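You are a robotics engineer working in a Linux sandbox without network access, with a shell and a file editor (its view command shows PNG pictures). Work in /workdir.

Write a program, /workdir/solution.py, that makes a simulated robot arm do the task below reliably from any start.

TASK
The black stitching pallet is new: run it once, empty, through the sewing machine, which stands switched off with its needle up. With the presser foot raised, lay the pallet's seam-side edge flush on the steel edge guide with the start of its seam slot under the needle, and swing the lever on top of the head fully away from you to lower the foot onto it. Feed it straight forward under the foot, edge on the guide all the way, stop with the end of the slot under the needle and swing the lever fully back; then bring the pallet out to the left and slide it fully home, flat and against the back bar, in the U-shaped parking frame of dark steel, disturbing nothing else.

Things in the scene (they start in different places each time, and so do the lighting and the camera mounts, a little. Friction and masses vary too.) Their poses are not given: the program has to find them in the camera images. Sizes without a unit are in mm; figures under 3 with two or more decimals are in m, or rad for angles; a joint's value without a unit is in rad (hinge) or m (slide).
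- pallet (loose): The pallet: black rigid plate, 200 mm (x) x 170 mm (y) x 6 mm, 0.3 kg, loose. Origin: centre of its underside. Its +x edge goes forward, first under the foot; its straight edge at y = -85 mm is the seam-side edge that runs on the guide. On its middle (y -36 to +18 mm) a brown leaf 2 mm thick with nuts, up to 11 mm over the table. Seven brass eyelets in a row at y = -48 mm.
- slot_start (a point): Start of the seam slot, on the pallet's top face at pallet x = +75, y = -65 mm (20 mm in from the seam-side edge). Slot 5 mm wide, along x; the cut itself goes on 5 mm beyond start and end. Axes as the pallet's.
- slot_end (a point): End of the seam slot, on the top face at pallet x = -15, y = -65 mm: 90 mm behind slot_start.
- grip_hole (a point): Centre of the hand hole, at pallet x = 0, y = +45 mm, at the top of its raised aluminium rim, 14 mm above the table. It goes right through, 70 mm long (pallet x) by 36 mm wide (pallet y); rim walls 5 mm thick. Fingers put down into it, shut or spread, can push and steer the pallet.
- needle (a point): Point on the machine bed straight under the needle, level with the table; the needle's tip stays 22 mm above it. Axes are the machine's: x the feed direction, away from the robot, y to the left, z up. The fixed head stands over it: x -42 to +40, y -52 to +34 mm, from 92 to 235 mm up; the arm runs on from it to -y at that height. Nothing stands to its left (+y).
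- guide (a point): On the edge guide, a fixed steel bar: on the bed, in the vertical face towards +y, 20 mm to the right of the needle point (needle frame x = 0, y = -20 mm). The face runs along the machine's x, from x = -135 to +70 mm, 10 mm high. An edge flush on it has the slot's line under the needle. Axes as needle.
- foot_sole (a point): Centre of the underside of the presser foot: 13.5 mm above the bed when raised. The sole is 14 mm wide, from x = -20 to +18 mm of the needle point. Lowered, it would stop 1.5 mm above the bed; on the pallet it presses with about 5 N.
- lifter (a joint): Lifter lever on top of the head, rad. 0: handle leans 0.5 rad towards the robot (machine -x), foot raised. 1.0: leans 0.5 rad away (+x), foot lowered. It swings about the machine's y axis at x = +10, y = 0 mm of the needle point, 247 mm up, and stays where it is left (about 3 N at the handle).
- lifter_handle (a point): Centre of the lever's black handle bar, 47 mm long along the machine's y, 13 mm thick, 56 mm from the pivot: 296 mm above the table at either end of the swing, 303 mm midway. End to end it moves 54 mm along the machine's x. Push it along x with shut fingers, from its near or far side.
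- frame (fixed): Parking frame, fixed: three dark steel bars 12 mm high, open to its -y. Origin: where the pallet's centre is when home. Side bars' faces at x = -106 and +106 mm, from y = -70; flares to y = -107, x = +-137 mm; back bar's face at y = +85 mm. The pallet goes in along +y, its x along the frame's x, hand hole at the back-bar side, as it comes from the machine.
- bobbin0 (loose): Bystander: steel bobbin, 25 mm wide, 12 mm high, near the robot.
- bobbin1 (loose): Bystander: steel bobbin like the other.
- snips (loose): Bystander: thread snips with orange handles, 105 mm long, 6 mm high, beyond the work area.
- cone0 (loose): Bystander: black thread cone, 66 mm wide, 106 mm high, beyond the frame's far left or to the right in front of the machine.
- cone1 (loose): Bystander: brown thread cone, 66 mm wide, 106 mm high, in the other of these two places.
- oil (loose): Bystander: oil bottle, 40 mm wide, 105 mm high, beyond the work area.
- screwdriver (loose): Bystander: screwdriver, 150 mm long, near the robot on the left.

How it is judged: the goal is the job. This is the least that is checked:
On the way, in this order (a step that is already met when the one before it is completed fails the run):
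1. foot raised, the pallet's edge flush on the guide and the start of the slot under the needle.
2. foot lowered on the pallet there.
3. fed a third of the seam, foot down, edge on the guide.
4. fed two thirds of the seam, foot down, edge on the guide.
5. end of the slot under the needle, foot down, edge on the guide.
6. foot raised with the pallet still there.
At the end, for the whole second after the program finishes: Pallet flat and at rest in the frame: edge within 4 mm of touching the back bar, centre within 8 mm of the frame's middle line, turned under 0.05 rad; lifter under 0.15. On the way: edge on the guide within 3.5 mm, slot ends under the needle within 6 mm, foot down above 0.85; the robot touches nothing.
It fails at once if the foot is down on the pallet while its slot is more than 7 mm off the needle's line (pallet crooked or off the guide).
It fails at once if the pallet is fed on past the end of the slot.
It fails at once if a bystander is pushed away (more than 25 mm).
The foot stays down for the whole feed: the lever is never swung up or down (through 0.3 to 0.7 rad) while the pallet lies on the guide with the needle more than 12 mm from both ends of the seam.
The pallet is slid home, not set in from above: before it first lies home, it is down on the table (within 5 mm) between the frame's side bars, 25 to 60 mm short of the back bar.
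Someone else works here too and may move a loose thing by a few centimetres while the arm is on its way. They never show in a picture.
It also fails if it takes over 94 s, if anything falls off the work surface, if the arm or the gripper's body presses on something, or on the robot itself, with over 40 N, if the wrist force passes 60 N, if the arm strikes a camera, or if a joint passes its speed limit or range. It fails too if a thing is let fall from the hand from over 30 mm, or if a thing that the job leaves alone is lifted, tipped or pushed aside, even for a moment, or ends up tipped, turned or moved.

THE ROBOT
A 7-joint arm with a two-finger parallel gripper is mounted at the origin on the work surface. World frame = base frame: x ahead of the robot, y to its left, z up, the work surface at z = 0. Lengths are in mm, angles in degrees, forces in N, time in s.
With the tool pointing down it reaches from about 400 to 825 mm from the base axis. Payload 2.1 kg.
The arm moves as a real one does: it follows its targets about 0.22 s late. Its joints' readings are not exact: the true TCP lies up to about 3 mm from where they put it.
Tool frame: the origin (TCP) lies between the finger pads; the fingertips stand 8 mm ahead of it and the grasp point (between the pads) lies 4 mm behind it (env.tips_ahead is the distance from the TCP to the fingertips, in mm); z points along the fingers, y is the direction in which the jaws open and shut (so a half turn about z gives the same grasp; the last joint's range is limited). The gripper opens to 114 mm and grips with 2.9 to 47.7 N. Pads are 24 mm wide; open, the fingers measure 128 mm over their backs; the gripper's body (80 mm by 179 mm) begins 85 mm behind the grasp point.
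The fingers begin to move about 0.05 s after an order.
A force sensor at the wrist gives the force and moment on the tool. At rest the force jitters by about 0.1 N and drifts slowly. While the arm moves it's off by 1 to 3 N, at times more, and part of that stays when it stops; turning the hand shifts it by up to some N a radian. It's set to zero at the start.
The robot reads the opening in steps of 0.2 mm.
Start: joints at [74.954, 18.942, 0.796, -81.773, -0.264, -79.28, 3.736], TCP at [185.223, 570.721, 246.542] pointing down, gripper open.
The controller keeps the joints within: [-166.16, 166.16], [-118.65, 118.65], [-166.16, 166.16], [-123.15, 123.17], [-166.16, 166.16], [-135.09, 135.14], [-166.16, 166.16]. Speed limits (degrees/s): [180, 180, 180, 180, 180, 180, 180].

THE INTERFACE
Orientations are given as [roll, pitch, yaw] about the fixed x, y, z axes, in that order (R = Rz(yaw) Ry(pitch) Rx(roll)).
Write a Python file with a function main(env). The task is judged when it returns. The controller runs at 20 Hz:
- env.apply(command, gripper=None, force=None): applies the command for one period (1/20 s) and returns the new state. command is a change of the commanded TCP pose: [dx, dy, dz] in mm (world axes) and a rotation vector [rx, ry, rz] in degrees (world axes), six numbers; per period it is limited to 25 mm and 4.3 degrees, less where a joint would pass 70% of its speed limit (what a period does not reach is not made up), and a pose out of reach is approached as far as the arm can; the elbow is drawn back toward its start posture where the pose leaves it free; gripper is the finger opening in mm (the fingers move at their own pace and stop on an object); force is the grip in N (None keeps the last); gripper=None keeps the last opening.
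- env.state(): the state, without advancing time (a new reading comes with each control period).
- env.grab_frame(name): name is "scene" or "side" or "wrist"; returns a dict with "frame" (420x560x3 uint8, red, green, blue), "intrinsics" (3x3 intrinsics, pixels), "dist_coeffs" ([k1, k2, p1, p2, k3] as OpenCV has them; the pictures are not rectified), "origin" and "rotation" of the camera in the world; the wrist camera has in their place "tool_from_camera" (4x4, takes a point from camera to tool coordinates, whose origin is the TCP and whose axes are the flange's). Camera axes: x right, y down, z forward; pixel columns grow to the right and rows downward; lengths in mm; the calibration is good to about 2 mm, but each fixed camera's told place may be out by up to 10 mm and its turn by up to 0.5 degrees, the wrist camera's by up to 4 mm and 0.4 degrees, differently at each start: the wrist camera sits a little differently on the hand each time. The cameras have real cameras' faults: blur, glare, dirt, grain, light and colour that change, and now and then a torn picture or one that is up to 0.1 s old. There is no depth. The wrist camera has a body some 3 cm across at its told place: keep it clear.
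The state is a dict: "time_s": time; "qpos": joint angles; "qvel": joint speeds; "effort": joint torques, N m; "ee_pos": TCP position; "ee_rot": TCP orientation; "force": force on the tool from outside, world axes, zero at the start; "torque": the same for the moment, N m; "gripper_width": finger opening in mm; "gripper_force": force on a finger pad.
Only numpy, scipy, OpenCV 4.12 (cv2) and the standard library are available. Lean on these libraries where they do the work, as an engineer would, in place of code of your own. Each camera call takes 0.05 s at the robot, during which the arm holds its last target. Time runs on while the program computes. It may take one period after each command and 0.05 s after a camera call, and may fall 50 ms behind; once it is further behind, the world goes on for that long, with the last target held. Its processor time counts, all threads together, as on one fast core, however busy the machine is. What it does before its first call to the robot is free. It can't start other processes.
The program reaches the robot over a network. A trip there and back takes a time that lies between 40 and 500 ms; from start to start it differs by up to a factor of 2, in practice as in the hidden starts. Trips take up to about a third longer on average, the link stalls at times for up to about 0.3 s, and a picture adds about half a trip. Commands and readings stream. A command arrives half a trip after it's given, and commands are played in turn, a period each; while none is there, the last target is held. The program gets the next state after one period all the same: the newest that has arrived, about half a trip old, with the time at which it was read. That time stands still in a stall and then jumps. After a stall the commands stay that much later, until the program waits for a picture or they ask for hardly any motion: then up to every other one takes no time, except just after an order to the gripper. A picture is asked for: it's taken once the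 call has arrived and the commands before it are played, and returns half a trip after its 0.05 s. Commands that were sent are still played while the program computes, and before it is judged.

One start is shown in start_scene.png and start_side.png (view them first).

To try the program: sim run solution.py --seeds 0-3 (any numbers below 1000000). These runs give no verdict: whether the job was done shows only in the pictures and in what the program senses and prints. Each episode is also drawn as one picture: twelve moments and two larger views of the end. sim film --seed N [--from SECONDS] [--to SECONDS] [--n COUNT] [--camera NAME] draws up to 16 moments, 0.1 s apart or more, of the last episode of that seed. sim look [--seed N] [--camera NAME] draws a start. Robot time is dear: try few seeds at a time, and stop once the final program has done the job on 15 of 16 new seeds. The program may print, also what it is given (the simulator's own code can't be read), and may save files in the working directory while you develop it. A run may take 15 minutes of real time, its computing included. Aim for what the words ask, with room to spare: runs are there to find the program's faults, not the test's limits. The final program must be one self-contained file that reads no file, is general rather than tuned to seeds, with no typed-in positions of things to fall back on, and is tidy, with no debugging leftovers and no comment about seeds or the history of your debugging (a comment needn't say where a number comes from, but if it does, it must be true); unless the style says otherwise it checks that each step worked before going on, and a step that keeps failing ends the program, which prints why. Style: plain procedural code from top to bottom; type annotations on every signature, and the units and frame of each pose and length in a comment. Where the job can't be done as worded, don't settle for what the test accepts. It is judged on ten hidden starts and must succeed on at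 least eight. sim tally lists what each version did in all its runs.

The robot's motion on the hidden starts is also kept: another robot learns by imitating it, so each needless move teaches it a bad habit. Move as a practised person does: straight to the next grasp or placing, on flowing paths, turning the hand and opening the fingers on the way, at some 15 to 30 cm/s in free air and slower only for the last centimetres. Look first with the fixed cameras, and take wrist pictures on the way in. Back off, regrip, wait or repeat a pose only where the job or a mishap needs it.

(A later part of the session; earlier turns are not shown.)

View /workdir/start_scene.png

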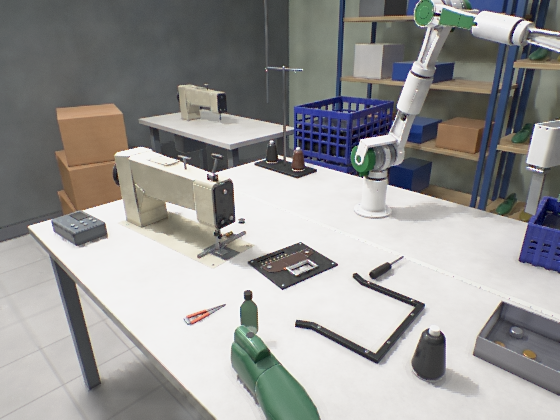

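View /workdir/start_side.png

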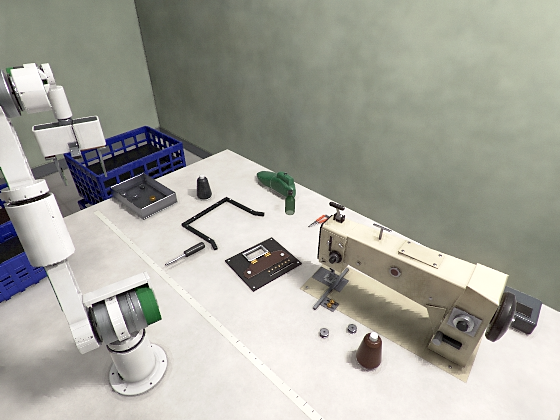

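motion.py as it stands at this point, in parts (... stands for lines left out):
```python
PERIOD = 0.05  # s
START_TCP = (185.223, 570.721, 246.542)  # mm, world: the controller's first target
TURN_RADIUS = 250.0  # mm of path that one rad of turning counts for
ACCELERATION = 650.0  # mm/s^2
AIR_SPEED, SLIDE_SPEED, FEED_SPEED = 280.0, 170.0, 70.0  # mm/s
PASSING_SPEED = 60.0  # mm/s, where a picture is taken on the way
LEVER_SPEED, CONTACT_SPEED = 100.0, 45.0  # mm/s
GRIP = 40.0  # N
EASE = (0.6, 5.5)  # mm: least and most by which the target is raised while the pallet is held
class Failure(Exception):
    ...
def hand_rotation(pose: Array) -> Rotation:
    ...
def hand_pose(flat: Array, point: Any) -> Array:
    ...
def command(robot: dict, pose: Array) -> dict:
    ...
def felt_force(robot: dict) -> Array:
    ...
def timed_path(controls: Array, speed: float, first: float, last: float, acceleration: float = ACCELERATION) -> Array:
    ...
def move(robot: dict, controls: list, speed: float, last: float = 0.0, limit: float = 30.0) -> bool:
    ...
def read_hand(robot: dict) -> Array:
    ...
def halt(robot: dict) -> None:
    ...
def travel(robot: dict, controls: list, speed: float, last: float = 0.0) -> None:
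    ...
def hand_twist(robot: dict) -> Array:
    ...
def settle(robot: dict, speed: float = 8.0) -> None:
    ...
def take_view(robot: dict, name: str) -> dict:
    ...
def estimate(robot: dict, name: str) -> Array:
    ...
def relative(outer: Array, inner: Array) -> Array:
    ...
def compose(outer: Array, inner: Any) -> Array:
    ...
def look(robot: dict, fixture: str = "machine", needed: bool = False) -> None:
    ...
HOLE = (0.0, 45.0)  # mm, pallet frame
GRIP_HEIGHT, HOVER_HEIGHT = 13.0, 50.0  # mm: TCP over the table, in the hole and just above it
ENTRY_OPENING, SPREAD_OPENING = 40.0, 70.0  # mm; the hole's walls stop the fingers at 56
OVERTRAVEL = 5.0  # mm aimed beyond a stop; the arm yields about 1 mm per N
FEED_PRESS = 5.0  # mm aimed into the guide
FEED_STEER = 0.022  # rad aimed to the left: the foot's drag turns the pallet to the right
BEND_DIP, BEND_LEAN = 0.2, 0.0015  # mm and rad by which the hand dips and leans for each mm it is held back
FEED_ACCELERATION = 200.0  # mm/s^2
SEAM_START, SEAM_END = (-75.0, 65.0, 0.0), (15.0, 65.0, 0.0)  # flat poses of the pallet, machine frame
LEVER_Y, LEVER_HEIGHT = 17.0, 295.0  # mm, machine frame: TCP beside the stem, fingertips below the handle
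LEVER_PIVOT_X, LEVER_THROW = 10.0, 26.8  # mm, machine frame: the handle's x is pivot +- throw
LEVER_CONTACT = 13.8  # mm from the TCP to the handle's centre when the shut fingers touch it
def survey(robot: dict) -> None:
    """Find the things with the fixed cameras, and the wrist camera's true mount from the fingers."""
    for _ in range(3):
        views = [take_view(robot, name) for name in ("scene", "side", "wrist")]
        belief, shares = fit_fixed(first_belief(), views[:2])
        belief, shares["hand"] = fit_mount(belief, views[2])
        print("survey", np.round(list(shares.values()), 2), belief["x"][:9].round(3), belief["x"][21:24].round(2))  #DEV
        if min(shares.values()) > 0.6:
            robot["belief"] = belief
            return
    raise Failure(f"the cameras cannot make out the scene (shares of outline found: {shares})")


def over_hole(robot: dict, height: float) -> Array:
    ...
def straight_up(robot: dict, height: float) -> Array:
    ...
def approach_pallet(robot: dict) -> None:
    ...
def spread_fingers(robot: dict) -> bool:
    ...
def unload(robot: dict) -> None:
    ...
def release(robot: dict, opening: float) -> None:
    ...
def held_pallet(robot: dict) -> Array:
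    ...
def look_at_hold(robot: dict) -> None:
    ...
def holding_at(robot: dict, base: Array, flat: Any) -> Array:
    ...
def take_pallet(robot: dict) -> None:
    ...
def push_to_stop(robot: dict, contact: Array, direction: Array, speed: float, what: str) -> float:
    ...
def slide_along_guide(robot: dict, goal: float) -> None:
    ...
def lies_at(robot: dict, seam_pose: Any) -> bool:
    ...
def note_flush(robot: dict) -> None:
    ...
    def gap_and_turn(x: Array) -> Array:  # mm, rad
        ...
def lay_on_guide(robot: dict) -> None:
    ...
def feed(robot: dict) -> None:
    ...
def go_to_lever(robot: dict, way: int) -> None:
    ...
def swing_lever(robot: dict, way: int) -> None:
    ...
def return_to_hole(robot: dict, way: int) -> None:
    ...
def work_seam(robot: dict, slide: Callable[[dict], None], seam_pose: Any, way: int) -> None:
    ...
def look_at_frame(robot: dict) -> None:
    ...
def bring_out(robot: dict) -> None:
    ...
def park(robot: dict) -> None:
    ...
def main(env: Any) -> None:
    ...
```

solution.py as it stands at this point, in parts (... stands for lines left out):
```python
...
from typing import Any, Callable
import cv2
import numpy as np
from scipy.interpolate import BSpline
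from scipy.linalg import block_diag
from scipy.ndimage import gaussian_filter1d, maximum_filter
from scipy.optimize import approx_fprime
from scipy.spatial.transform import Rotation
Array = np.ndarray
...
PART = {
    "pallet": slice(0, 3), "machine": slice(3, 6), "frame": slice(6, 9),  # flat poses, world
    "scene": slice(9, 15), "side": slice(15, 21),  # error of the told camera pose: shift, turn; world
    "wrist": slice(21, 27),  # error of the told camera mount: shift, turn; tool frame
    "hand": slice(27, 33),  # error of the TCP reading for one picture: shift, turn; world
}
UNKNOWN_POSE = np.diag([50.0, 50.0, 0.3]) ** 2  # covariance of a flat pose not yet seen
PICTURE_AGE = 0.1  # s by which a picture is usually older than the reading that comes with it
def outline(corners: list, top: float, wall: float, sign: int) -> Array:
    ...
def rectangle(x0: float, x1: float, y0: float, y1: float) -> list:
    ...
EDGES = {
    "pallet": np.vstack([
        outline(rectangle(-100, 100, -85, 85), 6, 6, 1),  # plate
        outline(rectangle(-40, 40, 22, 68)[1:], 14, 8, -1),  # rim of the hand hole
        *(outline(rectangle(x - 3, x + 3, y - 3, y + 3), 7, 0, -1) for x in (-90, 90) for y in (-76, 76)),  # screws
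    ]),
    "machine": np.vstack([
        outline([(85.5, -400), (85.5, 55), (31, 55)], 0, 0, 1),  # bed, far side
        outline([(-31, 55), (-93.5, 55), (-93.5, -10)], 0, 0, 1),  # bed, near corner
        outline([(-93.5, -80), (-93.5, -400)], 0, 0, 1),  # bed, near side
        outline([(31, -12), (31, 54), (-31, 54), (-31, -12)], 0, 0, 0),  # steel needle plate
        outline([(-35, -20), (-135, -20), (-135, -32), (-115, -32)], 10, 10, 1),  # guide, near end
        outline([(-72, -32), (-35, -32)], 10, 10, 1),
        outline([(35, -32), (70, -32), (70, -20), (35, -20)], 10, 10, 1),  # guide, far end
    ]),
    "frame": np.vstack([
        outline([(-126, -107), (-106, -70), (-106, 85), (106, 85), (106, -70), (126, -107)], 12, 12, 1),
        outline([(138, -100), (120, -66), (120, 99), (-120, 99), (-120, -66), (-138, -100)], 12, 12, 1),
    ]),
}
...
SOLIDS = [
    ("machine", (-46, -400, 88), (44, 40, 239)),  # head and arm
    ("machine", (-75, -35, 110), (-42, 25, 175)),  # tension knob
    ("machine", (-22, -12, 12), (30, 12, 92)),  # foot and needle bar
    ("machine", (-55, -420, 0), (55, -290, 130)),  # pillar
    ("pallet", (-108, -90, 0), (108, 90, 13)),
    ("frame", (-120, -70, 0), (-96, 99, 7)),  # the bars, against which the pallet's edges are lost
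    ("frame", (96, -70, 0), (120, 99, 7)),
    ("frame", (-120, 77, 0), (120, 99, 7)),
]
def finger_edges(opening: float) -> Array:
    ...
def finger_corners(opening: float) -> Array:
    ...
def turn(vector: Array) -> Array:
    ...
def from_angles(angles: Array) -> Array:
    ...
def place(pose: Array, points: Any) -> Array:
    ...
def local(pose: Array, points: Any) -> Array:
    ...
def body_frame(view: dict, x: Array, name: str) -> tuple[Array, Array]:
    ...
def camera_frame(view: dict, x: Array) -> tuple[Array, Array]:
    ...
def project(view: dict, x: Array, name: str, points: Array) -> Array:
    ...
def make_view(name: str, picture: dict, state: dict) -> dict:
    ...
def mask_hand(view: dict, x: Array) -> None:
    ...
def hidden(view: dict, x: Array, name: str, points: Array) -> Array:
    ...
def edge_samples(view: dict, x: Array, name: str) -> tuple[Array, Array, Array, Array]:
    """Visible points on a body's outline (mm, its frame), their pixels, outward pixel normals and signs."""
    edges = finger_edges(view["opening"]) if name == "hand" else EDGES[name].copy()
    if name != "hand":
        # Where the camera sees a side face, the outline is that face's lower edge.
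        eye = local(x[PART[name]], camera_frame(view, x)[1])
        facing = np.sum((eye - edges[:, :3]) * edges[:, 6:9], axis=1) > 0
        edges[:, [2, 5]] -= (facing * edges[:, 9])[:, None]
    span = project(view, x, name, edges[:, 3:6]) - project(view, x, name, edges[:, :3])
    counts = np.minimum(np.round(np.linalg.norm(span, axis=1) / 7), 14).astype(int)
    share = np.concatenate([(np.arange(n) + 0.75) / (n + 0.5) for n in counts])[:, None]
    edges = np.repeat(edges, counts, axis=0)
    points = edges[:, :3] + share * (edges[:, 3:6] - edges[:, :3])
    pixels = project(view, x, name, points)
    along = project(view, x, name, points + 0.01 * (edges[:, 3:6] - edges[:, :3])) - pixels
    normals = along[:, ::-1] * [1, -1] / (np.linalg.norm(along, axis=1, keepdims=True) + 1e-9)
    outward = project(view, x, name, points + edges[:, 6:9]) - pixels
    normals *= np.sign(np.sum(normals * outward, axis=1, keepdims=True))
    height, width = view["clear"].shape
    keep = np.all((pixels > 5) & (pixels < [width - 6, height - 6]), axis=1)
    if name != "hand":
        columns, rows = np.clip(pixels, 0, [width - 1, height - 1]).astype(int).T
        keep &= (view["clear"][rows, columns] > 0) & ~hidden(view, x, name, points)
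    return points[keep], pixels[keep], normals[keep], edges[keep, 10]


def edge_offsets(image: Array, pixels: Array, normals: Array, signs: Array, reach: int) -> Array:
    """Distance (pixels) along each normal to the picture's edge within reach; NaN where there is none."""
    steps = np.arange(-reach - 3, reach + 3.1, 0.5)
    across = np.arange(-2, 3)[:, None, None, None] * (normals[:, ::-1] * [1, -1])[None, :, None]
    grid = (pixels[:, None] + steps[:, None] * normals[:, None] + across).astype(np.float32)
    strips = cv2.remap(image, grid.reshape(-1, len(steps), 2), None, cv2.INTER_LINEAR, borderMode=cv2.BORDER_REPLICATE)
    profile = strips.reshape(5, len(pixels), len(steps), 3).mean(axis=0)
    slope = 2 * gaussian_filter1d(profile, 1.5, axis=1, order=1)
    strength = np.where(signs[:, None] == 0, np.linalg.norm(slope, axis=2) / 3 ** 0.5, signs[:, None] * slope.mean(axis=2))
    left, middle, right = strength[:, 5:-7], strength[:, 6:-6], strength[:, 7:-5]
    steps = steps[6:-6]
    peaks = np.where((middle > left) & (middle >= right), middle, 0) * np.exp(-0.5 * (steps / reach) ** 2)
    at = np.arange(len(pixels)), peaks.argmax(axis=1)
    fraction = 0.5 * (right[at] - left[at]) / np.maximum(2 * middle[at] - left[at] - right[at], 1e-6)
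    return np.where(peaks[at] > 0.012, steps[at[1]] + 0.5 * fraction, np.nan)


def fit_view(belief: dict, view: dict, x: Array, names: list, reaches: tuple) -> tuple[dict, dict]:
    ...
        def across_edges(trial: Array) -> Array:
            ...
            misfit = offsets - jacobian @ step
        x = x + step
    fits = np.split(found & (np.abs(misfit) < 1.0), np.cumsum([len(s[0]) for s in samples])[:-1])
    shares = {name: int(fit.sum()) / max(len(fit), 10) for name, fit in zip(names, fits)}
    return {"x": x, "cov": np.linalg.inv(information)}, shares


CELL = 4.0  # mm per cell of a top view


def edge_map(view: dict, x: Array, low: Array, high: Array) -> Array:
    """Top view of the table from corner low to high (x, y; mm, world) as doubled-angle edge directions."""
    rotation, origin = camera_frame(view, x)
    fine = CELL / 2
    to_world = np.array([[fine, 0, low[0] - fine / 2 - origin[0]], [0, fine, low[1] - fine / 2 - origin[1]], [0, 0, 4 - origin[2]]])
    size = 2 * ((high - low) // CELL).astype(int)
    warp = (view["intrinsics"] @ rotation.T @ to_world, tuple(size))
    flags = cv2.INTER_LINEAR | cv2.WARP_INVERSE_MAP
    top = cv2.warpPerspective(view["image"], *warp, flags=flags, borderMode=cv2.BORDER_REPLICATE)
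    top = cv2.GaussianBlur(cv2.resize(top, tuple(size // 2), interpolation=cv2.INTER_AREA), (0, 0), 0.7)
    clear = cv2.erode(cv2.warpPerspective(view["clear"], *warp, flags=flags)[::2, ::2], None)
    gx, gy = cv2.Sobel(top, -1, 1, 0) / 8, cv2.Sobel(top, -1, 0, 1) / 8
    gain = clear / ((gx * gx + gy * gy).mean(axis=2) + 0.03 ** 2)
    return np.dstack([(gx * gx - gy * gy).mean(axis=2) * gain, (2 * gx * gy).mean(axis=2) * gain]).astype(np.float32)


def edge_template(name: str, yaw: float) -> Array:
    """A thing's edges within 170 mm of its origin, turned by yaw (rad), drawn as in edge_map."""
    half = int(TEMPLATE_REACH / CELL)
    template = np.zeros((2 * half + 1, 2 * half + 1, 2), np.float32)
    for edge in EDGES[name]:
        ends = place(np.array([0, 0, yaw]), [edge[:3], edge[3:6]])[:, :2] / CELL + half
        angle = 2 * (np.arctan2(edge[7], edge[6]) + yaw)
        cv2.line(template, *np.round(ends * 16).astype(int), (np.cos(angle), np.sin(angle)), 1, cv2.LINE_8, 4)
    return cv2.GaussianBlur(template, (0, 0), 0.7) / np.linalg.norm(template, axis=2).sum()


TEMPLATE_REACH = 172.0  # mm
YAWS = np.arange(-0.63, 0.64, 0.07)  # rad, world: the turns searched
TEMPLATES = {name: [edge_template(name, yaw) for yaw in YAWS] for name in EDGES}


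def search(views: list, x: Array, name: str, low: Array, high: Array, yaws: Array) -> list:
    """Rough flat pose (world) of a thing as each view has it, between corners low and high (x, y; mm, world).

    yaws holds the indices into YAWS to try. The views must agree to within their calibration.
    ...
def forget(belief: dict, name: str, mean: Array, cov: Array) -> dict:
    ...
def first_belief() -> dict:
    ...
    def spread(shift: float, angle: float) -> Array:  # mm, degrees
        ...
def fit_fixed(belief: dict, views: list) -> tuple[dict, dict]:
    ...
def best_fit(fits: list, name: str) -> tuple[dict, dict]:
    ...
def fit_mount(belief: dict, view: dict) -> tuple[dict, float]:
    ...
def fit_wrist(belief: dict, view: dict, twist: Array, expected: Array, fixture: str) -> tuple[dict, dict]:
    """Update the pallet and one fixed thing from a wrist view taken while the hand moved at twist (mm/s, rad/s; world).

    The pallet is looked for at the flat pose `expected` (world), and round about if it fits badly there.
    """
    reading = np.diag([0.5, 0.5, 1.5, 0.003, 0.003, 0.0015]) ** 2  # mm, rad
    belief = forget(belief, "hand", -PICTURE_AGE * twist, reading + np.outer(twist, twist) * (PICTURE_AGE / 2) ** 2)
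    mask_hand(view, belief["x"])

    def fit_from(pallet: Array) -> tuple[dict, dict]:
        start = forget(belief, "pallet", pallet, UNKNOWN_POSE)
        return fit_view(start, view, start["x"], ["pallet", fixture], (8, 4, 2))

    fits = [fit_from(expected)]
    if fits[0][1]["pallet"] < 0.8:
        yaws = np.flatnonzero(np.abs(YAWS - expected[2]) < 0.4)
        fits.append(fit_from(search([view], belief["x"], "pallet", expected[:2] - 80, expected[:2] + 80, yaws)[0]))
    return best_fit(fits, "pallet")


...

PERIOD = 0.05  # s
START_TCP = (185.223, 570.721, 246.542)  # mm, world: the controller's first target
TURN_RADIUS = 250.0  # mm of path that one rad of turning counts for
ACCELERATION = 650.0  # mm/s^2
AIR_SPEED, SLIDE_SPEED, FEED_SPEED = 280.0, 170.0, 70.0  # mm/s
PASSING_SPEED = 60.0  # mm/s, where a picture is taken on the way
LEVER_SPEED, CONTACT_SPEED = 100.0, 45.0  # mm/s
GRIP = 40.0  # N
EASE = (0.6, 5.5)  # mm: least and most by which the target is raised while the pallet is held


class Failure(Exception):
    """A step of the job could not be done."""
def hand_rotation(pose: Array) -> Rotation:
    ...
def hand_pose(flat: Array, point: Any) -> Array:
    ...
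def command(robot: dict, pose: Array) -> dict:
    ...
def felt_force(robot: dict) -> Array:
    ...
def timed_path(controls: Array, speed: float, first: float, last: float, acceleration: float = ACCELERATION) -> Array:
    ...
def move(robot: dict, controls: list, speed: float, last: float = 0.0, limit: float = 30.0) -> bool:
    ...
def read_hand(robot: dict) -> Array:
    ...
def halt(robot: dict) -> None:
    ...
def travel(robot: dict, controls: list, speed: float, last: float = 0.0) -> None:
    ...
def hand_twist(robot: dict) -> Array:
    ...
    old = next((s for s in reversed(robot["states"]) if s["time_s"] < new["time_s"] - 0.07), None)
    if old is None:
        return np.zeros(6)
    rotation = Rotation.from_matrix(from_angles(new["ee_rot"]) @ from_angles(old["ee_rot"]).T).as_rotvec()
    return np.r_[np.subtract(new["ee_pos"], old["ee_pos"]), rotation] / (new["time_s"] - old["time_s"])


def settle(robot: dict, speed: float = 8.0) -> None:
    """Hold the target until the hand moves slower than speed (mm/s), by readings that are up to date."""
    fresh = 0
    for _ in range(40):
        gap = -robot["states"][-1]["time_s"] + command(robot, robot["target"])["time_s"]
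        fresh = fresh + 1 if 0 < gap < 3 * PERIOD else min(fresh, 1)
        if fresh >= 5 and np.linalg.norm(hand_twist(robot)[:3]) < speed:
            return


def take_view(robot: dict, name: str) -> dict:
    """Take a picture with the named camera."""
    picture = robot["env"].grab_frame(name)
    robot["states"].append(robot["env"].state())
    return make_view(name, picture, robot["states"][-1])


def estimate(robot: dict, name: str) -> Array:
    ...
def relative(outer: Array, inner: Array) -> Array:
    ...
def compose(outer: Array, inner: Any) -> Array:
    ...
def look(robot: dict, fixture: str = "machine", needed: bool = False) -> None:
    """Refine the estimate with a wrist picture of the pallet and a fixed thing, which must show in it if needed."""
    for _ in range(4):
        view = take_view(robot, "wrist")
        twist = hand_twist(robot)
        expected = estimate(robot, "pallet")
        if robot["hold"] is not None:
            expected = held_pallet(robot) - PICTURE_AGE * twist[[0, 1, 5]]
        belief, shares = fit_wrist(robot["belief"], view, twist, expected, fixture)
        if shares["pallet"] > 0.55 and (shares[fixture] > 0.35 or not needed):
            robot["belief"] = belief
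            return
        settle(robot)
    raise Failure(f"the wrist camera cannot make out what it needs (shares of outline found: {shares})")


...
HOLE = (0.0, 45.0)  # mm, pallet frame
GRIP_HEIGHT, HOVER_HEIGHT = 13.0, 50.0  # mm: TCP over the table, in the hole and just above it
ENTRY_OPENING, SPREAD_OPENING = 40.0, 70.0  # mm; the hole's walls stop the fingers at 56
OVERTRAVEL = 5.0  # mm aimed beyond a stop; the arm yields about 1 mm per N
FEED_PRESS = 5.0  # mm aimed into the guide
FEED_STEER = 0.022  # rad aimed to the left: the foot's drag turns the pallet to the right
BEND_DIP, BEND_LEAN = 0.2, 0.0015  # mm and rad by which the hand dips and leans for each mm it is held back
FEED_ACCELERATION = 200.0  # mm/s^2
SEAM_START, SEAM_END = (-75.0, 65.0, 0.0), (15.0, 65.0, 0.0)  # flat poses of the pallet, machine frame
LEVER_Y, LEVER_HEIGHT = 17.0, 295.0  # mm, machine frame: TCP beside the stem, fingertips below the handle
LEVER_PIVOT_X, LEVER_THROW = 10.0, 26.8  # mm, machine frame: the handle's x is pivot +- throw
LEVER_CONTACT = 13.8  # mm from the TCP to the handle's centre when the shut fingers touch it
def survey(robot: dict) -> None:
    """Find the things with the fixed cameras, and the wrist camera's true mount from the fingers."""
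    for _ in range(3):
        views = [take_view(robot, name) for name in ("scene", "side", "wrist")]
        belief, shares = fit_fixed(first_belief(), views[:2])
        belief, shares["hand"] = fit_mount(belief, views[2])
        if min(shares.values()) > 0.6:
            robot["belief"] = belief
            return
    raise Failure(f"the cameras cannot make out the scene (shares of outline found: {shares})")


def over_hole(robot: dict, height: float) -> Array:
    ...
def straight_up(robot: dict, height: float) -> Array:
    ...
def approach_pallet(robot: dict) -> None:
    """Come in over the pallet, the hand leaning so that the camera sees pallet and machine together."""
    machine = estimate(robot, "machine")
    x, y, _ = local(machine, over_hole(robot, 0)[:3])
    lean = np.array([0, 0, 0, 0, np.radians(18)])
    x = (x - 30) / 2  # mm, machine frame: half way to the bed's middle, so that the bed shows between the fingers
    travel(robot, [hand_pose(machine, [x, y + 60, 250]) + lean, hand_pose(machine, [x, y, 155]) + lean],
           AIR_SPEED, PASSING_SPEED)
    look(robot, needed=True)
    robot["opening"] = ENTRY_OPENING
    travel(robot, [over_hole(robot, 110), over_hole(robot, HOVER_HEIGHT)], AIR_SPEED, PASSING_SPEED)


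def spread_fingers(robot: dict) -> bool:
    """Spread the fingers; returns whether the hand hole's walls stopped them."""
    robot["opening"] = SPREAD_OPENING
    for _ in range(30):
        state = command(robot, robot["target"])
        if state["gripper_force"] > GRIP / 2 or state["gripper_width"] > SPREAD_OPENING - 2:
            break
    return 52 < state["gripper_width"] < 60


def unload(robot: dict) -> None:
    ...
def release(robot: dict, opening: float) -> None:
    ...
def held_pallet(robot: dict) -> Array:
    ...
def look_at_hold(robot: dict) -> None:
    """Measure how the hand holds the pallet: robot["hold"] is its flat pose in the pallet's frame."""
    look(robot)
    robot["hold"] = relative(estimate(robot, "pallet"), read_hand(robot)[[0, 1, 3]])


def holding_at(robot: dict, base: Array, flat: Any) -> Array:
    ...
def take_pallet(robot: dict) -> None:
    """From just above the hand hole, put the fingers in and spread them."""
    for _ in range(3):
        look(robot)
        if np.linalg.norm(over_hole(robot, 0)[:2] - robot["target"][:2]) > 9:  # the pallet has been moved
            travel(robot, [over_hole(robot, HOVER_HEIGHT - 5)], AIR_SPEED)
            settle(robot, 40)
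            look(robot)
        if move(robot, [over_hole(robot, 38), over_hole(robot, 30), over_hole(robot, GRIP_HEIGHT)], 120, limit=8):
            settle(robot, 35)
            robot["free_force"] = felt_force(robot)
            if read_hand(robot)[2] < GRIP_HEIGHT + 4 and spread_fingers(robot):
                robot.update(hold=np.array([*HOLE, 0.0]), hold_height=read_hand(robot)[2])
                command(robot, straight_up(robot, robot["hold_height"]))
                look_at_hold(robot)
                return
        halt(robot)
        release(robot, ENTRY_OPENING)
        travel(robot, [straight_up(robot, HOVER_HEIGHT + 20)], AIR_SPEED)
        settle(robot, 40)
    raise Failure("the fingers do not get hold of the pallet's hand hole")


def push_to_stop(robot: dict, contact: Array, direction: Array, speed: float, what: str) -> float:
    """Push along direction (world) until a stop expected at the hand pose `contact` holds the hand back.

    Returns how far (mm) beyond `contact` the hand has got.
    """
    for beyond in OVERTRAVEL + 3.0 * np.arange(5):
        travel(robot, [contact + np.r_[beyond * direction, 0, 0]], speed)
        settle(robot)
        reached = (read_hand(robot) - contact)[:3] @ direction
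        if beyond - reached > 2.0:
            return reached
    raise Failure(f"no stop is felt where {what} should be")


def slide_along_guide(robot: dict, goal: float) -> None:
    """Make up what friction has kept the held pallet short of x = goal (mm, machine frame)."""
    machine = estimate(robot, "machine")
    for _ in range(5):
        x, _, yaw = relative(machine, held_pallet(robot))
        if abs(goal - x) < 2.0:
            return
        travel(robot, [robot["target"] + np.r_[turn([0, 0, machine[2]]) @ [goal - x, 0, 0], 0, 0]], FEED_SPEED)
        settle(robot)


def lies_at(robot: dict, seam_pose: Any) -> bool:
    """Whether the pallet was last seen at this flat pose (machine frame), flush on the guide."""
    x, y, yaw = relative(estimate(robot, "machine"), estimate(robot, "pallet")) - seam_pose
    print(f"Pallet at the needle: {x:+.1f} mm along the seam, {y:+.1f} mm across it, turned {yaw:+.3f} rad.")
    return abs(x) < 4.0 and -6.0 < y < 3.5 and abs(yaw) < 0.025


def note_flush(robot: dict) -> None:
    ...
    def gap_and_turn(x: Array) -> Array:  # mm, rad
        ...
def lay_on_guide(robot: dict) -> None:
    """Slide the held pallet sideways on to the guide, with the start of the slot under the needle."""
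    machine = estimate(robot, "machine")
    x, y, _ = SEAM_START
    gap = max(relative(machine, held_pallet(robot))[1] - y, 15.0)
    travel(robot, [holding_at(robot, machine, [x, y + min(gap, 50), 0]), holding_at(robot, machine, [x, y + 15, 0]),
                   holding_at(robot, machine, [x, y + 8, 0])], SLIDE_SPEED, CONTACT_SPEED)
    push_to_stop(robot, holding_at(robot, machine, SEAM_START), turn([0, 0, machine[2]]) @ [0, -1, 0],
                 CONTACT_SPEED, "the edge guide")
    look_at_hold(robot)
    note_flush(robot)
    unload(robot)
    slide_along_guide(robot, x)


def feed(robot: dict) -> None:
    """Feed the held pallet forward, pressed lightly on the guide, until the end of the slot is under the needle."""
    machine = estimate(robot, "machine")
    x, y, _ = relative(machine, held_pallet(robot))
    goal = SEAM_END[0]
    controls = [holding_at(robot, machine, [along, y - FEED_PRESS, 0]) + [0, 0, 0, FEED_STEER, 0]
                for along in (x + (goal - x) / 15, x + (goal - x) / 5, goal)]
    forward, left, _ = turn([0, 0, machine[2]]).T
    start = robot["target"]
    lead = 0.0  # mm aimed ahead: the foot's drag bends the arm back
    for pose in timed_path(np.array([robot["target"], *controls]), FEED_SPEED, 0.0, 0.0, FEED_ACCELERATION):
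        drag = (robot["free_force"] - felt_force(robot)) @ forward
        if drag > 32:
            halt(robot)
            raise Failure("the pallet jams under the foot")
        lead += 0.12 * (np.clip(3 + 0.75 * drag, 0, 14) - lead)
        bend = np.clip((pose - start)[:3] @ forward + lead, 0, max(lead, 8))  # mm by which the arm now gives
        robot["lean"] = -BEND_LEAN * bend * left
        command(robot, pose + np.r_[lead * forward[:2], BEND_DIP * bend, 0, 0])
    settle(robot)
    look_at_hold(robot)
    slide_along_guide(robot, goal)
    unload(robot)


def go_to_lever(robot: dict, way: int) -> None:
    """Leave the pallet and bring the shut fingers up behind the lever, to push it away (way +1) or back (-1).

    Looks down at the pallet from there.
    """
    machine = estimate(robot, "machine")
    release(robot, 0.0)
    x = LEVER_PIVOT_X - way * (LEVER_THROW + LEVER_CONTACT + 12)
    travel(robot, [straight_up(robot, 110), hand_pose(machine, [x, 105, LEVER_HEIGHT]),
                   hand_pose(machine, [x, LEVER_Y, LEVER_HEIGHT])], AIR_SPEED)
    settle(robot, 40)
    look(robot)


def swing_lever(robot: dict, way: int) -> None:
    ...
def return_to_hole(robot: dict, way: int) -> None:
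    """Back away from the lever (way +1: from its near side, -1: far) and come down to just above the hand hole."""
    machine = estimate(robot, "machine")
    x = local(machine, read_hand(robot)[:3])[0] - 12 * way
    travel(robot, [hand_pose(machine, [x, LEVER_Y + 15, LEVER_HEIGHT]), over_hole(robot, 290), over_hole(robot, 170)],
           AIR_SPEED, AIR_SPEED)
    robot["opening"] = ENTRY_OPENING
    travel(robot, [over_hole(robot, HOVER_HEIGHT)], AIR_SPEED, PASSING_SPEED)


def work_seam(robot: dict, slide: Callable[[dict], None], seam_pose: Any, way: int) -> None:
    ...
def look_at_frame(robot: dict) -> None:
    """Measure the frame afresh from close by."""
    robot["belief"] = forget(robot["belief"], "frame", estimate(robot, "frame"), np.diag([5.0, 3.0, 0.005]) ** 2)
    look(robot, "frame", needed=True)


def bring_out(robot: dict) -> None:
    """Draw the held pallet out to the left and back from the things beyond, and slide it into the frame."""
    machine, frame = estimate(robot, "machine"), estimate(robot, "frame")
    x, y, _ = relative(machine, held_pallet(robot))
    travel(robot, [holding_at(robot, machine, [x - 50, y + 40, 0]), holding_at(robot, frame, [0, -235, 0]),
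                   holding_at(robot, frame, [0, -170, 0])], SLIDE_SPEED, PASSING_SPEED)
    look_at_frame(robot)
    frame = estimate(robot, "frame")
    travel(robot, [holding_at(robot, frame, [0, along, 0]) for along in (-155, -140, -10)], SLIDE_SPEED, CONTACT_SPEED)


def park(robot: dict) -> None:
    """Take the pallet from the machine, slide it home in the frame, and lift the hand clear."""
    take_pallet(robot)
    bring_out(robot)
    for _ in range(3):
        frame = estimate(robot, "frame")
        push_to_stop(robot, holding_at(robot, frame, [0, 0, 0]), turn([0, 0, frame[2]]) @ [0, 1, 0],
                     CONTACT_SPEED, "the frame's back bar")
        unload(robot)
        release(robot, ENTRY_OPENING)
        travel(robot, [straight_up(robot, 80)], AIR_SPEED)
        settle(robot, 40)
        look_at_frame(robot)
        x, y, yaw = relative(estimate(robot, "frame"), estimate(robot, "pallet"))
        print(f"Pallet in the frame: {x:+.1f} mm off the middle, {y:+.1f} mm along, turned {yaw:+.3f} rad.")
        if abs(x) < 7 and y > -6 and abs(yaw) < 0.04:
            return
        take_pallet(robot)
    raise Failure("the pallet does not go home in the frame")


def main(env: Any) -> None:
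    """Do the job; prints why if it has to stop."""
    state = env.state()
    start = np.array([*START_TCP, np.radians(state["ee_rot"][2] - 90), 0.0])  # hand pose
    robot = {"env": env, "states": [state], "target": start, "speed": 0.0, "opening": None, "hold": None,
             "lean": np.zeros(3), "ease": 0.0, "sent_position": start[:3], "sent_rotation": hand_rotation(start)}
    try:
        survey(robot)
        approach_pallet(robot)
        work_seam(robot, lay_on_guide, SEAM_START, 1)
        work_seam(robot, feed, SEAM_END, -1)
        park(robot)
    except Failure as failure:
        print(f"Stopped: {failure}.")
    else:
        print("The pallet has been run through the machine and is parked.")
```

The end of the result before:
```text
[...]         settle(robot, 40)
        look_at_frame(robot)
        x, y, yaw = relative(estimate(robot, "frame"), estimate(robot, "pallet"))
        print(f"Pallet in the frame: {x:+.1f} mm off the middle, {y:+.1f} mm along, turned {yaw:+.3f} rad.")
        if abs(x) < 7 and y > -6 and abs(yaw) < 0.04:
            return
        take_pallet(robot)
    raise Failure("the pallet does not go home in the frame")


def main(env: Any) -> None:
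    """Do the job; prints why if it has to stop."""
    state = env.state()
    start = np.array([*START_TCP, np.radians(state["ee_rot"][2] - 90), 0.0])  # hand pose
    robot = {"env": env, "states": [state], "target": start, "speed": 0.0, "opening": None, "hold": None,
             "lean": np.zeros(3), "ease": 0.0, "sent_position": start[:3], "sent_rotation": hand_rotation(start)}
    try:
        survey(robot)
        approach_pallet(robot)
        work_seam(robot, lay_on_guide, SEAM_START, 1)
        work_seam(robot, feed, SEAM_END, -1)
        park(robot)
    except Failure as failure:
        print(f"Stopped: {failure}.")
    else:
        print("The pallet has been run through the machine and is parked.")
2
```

```bash
cd /workdir; python3 - <<'E'
import pickle,glob,numpy as np,itertools
for p in sorted(glob.glob('data/r_*')):
    t=np.diff([s['time_s'] for c,g,s in pickle.load(open(p,'rb'))['log']]);print([len(list(g)) for k,g in itertools.groupby(t<=0) if k])
def rep(a,b):
    global s
    assert s.count(a)==1,a
    s=s.replace(a,b)
s=open('percep.py').read()
rep('''    strength = np.where(signs[:, None] == 0, np.linalg.norm(slope, axis=2) / 3 ** 0.5, signs[:, None] * slope.mean(axis=2))
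''','''    either_way = np.linalg.norm(slope, axis=2) / 3 ** 0.5
    strength = np.where(signs[:, None] == 0, either_way, signs[:, None] * slope.mean(axis=2))
''')
rep('''    to_world = np.array([[fine, 0, low[0] - fine / 2 - origin[0]], [0, fine, low[1] - fine / 2 - origin[1]], [0, 0, 4 - origin[2]]])
''','''    corner = np.r_[low - fine / 2, 4.0] - origin  # mm, world axes: from the camera to the map's first pixel
    to_world = np.column_stack([[fine, 0, 0], [0, fine, 0], corner])
''')
rep('''TEMPLATE_REACH = 172.0  # mm
YAWS = np.arange(-0.63, 0.64, 0.07)  # rad, world: the turns searched
''','')
rep('''CELL = 4.0  # mm per cell of a top view
''','''CELL = 4.0  # mm per cell of a top view
TEMPLATE_REACH = 172.0  # mm from a thing's origin
YAWS = np.arange(-0.63, 0.64, 0.07)  # rad, world: the turns searched
''')
rep("A thing's edges within 170 mm of its origin,","A thing's edges near its origin,")
rep('''    share = np.concatenate(''','''    fractions = np.concatenate(''');rep("edges[:, :3] + share *","edges[:, :3] + fractions *")
rep('''        yaws = np.flatnonzero(np.abs(YAWS - expected[2]) < 0.4)''','''        yaws = np.sort(np.argsort(np.abs(YAWS - expected[2]))[:11])  # searched within 0.35 rad and 80 mm''')
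rep('''cover."""
    for side''','''cover (corners: mm, tool frame)."""
    for side''')
open('percep.py','w').write(s)
s=open('motion.py').read()
a=s.index('def settle(');b=s.index('def take_view(')
s=s[:a]+'''def settle(robot: dict, speed: float = 8.0) -> None:
    """Hold the target until the hand moves slower than speed (mm/s), and the link has not stalled lately."""
    for count in range(50):
        command(robot, robot["target"])
        times = np.array([state["time_s"] for state in robot["states"][-13:]])
        stalled = np.any(times[2:] == times[:-2]) or times[-1] == times[-2]
        if count >= 4 and not stalled and np.linalg.norm(hand_twist(robot)[:3]) < speed:
            return


'''+s[b:]
rep('''        belief, shares["hand"] = fit_mount(belief, views[2])
''','')
rep('''        print("survey", np.round(list(shares.values()), 2), belief["x"][:9].round(3), belief["x"][21:24].round(2))  #DEV
''','')
rep('''            robot["belief"] = belief
            return
    raise Failure(f"the cameras''','''            calibrated, share = fit_mount(belief, views[2])
            robot["belief"] = calibrated if share > 0.5 else belief
            print("survey", np.round([*shares.values(), share], 2), belief["x"][:9].round(3), calibrated["x"][21:24].round(2))  #DEV
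            return
    raise Failure(f"the cameras''')
rep("x, _, yaw = relative(machine, held_pallet(robot))","x = relative(machine, held_pallet(robot))[0]  # mm, machine frame")
rep('''    robot = {"env": env, "states": [state], "target": start, "speed": 0.0, "opening": None, "hold": None,
             "lean": np.zeros(3), "ease": 0.0, "sent_position": start[:3], "sent_rotation": hand_rotation(start)}
''','''    robot = {
        "env": env, "states": [state],  # all readings so far
        "target": start, "speed": 0.0,  # hand pose last aimed at, and its speed along the path (mm/s)
        "lean": np.zeros(3), "ease": 0.0,  # trims on the target: rotation vector (rad, world) and height (mm)
        "sent_position": start[:3], "sent_rotation": hand_rotation(start),  # the trimmed target (mm, world)
        "opening": None,  # mm, as last ordered
        "hold": None,  # flat pose of the hand in the pallet's frame while it holds the pallet
    }
''')
rep('''    travel(robot, [hand_pose(machine, [x, y + 60, 250])''','''    travel(robot, [hand_pose(machine, [x, y + 60, 250])''')
rep('''    x, y, _ = local(machine, over_hole(robot, 0)[:3])
    lean = np.array([0, 0, 0, 0, np.radians(18)])
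''','''    x, y, _ = local(machine, over_hole(robot, 0)[:3])  # mm, machine frame: the hand hole
    lean = np.array([0, 0, 0, 0, np.radians(18)])  # added to a hand pose
''')
rep("> 9:  # the pallet has been moved","> 9:  # mm: the pallet has been moved")
rep('''        if move(robot, [over_hole(robot, 38), over_hole(robot, 30), over_hole(robot, GRIP_HEIGHT)], 120, limit=8):
''','''        way_in = [over_hole(robot, height) for height in (38, 30, GRIP_HEIGHT)]  # mm over the table
        if move(robot, way_in, INSERT_SPEED, limit=8):
''')
rep("LEVER_SPEED, CONTACT_SPEED = 100.0, 45.0","INSERT_SPEED, LEVER_SPEED, CONTACT_SPEED = 120.0, 100.0, 45.0")
rep("    return 52 < state[\"gripper_width\"] < 60","    return 52 < state[\"gripper_width\"] < 60  # mm")
rep("if beyond - reached > 2.0:","if beyond - reached > 2.0:  # mm: more than the arm misses by in free air")
rep("and abs(yaw) < 0.025","and abs(yaw) < 0.025  # mm, mm, rad")
rep("    x, y, _ = SEAM_START\n","    x, y, _ = SEAM_START  # mm, machine frame, as are the points of the way below\n")
rep('''    x, y, _ = relative(machine, held_pallet(robot))
    goal''','''    x, y, _ = relative(machine, held_pallet(robot))  # mm, machine frame
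    goal''')
rep("(LEVER_THROW + LEVER_CONTACT + 12)\n","(LEVER_THROW + LEVER_CONTACT + 12)  # mm, machine frame: just clear of the handle\n")
rep("[0] - 12 * way\n","[0] - 12 * way  # mm, machine frame: just clear of the handle\n")
rep('''    x, y, _ = relative(machine, held_pallet(robot))
    travel''','''    x, y, _ = relative(machine, held_pallet(robot))  # mm, machine frame
    # The way is given as flat poses of the pallet (mm), first in the machine's frame and then in the frame's.
    travel''')
rep('''    robot["belief"] = forget(robot["belief"], "frame", estimate(robot, "frame"), np.diag([5.0, 3.0, 0.005]) ** 2)
''','''    doubt = np.diag([5.0, 3.0, 0.005]) ** 2  # mm, mm, rad; world
    robot["belief"] = forget(robot["belief"], "frame", estimate(robot, "frame"), doubt)
''')
rep("and abs(yaw) < 0.04:","and abs(yaw) < 0.04:  # mm, mm, rad; the push has settled y more finely")
rep('''        drag = (robot["free_force"] - felt_force(robot)) @ forward
''','''        drag = (robot["free_force"] - felt_force(robot)) @ forward  # N
''')
rep('''"""Measure how the hand holds the pallet: robot["hold"] is its flat pose in the pallet's frame."""''','''"""Measure the hand's flat pose in the frame of the pallet it holds."""''')
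open('motion.py','w').write(s)
E
cat percep.py motion.py | grep -v '#DEV' > solution.py; awk 'length>120' solution.py; sed -n '/- moving/,/- the job/p' solution.py; sim run solution.py --seeds 100-103
```

```text
[4, 1, 1]
[3, 3]
[2]
[1]
[]
[1]
[]
# ---------------------------------------------------------------- moving
# A "hand pose" is [x, y, z, yaw, tilt]: the TCP in the world (mm), the direction in which the jaws
# open (rad from world x, the camera on its left), and the fingers' lean away from the camera (rad).

PERIOD = 0.05  # s
START_TCP = (185.223, 570.721, 246.542)  # mm, world: the controller's first target
TURN_RADIUS = 250.0  # mm of path that one rad of turning counts for
ACCELERATION = 650.0  # mm/s^2
AIR_SPEED, SLIDE_SPEED, FEED_SPEED = 280.0, 170.0, 70.0  # mm/s
PASSING_SPEED = 60.0  # mm/s, where a picture is taken on the way
INSERT_SPEED, LEVER_SPEED, CONTACT_SPEED = 120.0, 100.0, 45.0  # mm/s
GRIP = 40.0  # N
EASE = (0.6, 5.5)  # mm: least and most by which the target is raised while the pallet is held


class Failure(Exception):
    """A step of the job could not be done."""


def hand_rotation(pose: Array) -> Rotation:
    """Orientation of the tool (world) for a hand pose."""
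    return Rotation.from_euler("xyz", [np.pi, pose[4], pose[3] + np.pi / 2])


def hand_pose(flat: Array, point: Any) -> Array:
    """Upright hand pose at a point (mm) of the frame with flat pose `flat`, jaws along its x."""
    return np.array([*place(flat, point), flat[2], 0.0])


def command(robot: dict, pose: Array) -> dict:
    """Make a hand pose, turned by robot["lean"] (rotation vector, rad, world), the target for one period.

    While the pallet is held, the target is raised as far as keeps the fingers from pressing it on to the table.
    """
    if robot["hold"] is None:
        robot["ease"] = 0.0
    else:
        pressing = felt_force(robot)[2] - robot["free_force"][2]
        robot["ease"] = np.clip(robot["ease"] + 0.06 * (pressing - 3.0), *EASE)
    position = pose[:3] + [0, 0, robot["ease"]]
    rotation = Rotation.from_rotvec(robot["lean"]) * hand_rotation(pose)
    step = np.r_[position - robot["sent_position"], (rotation * robot["sent_rotation"].inv()).as_rotvec(degrees=True)]
    state = robot["env"].apply(step, gripper=robot["opening"], force=GRIP)
    robot.update(target=pose, sent_position=position, sent_rotation=rotation)
    robot["states"].append(state)
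    return state


def felt_force(robot: dict) -> Array:
    """Force on the tool (N, world) over the last three readings."""
    return np.mean([state["force"] for state in robot["states"][-3:]], axis=0)


def timed_path(controls: Array, speed: float, first: float, last: float, acceleration: float = ACCELERATION) -> Array:
    """Hand poses, one a period, along the smooth curve with these control poses.

    speed, first and last are the top, starting and final speeds (mm/s); acceleration is in mm/s^2.
    """
    degree = min(2, len(controls) - 1)
    knots = np.r_[[0] * degree, np.linspace(0, 1, len(controls) - degree + 1), [1] * degree]
    poses = BSpline(knots, controls, degree)(np.linspace(0, 1, 200))
    steps = np.linalg.norm(np.diff(poses, axis=0) * [1, 1, 1, TURN_RADIUS, TURN_RADIUS], axis=1) + 1e-6
    done = np.cumsum(steps) - steps / 2
    speeds = np.minimum(speed, np.sqrt(np.minimum(first ** 2 + 2 * acceleration * done,
                                                  last ** 2 + 1.2 * acceleration * (steps.sum() - done))))
    times = np.r_[0, np.cumsum(steps / speeds)]
    ticks = np.linspace(0, times[-1], int(np.ceil(times[-1] / PERIOD)) + 1)[1:]
    return np.column_stack([np.interp(ticks, times, column) for column in poses.T])


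def move(robot: dict, controls: list, speed: float, last: float = 0.0, limit: float = 30.0) -> bool:
    """Move along a curve to the last of the control poses, ending at speed `last` (mm/s).

    If the force changes by more than limit (N), the hand stays where it is and False is returned.
    """
    before = felt_force(robot)
    path = timed_path(np.array([robot["target"], *controls]), speed, robot["speed"], last)
    robot["speed"] = last
    for pose in path:
        state = command(robot, pose)
        if np.linalg.norm(state["force"] - before) > limit:
            halt(robot)
            return False
    return True


def read_hand(robot: dict) -> Array:
    """Hand pose by the latest reading, taken as upright."""
    state = robot["states"][-1]
    return np.array([*state["ee_pos"], np.radians(state["ee_rot"][2] - 90), 0.0])


def halt(robot: dict) -> None:
    """Bring the target back to where the hand is, which takes the load off whatever it presses on."""
    goal = np.r_[read_hand(robot)[:4], robot["target"][4]]
    robot.update(lean=np.zeros(3), ease=0.0, speed=0.0)
    count = int(np.linalg.norm(goal[:3] - robot["target"][:3]) // 5) + 1
    for pose in np.linspace(robot["target"], goal, count + 1)[1:]:
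        command(robot, pose)


def travel(robot: dict, controls: list, speed: float, last: float = 0.0) -> None:
    """Move along a curve on which nothing should be in the way."""
    if not move(robot, controls, speed, last):
        raise Failure("the hand or the pallet ran into something")


def hand_twist(robot: dict) -> Array:
    """Velocity of the hand (mm/s, rad/s; world) from the latest readings."""
    new = robot["states"][-1]
    old = next((s for s in reversed(robot["states"]) if s["time_s"] < new["time_s"] - 0.07), None)
    if old is None:
        return np.zeros(6)
    rotation = Rotation.from_matrix(from_angles(new["ee_rot"]) @ from_angles(old["ee_rot"]).T).as_rotvec()
    return np.r_[np.subtract(new["ee_pos"], old["ee_pos"]), rotation] / (new["time_s"] - old["time_s"])


def settle(robot: dict, speed: float = 8.0) -> None:
    """Hold the target until the hand moves slower than speed (mm/s), and the link has not stalled lately."""
    for count in range(50):
        command(robot, robot["target"])
        times = np.array([state["time_s"] for state in robot["states"][-13:]])
        stalled = np.any(times[2:] == times[:-2]) or times[-1] == times[-2]
        if count >= 4 and not stalled and np.linalg.norm(hand_twist(robot)[:3]) < speed:
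            return


def take_view(robot: dict, name: str) -> dict:
    """Take a picture with the named camera."""
    picture = robot["env"].grab_frame(name)
    robot["states"].append(robot["env"].state())
    return make_view(name, picture, robot["states"][-1])


def estimate(robot: dict, name: str) -> Array:
    """Best flat pose (world) of the pallet, the machine or the frame."""
    return robot["belief"]["x"][PART[name]].copy()


def relative(outer: Array, inner: Array) -> Array:
    """The flat pose `inner` in the frame of the flat pose `outer`."""
    return np.array([*local(outer, [inner[0], inner[1], 0])[:2], inner[2] - outer[2]])


def compose(outer: Array, inner: Any) -> Array:
    """World flat pose of the flat pose `inner`, given in the frame of `outer`."""
    return np.array([*place(outer, [inner[0], inner[1], 0])[:2], outer[2] + inner[2]])


def look(robot: dict, fixture: str = "machine", needed: bool = False) -> None:
    """Refine the estimate with a wrist picture of the pallet and a fixed thing, which must show in it if needed."""
    for _ in range(4):
        view = take_view(robot, "wrist")
        twist = hand_twist(robot)
        expected = estimate(robot, "pallet")
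        if robot["hold"] is not None:
            expected = held_pallet(robot) - PICTURE_AGE * twist[[0, 1, 5]]
        belief, shares = fit_wrist(robot["belief"], view, twist, expected, fixture)
        if shares["pallet"] > 0.55 and (shares[fixture] > 0.35 or not needed):
            robot["belief"] = belief
            return
        settle(robot)
    raise Failure(f"the wrist camera cannot make out what it needs (shares of outline found: {shares})")


# ---------------------------------------------------------------- the job
seed 100: ran (31.54 s, 0.87 s of it while the program computed)
  peaks (forces smoothed over 0.04 s; joint_speed as a share of its limit): {'wrist_N': 17.46, 'joint_speed': 0.31}
  printed:
    Pallet at the needle: +0.8 mm along the seam, -0.8 mm across it, turned -0.004 rad.
    Lever swung away: stop felt +0.7 mm from where it should be.
    Pallet at the needle: +1.7 mm along the seam, -2.4 mm across it, turned +0.002 rad.
    Lever swung back: stop felt -0.8 mm from where it should be.
    Pallet in the frame: +0.2 mm off the middle, -0.4 mm along, turned +0.006 rad.
    The pallet has been run through the machine and is parked.
seed 101: ran (42.99 s, 0.92 s of it while the program computed)
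  peaks (forces smoothed over 0.04 s; joint_speed as a share of its limit): {'wrist_N': 12.18, 'joint_speed': 0.24}
  printed:
    Pallet at the needle: +1.2 mm along the seam, -0.4 mm across it, turned -0.005 rad.
    Lever swung away: stop felt -1.7 mm from where it should be.
    Pallet at the needle: +3.3 mm along the seam, -0.9 mm across it, turned +0.002 rad.
    Lever swung back: stop felt +1.1 mm from where it should be.
    Pallet in the frame: +0.5 mm off the middle, -6.3 mm along, turned +0.004 rad.
    Pallet in the frame: +1.3 mm off the middle, -6.5 mm along, turned +0.005 rad.
    Pallet in the frame: +1.6 mm off the middle, -6.5 mm along, turned +0.005 rad.
    Stopped: the pallet does not go home in the frame.
seed 102: ran (31.77 s, 0.91 s of it while the program computed)
  peaks (forces smoothed over 0.04 s; joint_speed as a share of its limit): {'wrist_N': 13.19, 'joint_speed': 0.22}; upsets: ['pallet was moved 26 mm at 3.5 s']
  printed:
    Pallet at the needle: +0.8 mm along the seam, -0.7 mm across it, turned +0.000 rad.
    Lever swung away: stop felt +0.8 mm from where it should be.
    Pallet at the needle: +1.3 mm along the seam, -1.6 mm across it, turned +0.001 rad.
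    Lever swung back: stop felt -0.4 mm from where it should be.
    Pallet in the frame: -1.6 mm off the middle, -1.4 mm along, turned -0.005 rad.
    The pallet has been run through the machine and is parked.
seed 103: ran (31.66 s, 0.82 s of it while the program computed)
  peaks (forces smoothed over 0.04 s; joint_speed as a share of its limit): {'wrist_N': 14.06, 'joint_speed': 0.24}; upsets: ['pallet was moved 18 mm at 3.4 s']
  printed:
    Pallet at the needle: -0.7 mm along the seam, -0.8 mm across it, turned -0.004 rad.
    Lever swung away: stop felt +0.8 mm from where it should be.
    Pallet at the needle: +2.1 mm along the seam, -1.8 mm across it, turned +0.004 rad.
    Lever swung back: stop felt -0.7 mm from where it should be.
    Pallet in the frame: -0.7 mm off the middle, -0.2 mm along, turned +0.001 rad.
    The pallet has been run through the machine and is parked.
seed 100 drawn, picture: /workdir/pics/film_30_100.png
seed 101 drawn, picture: /workdir/pics/film_30_101.png
seed 102 drawn, picture: /workdir/pics/film_30_102.png
seed 103 drawn, picture: /workdir/pics/film_30_103.png
4 run
```

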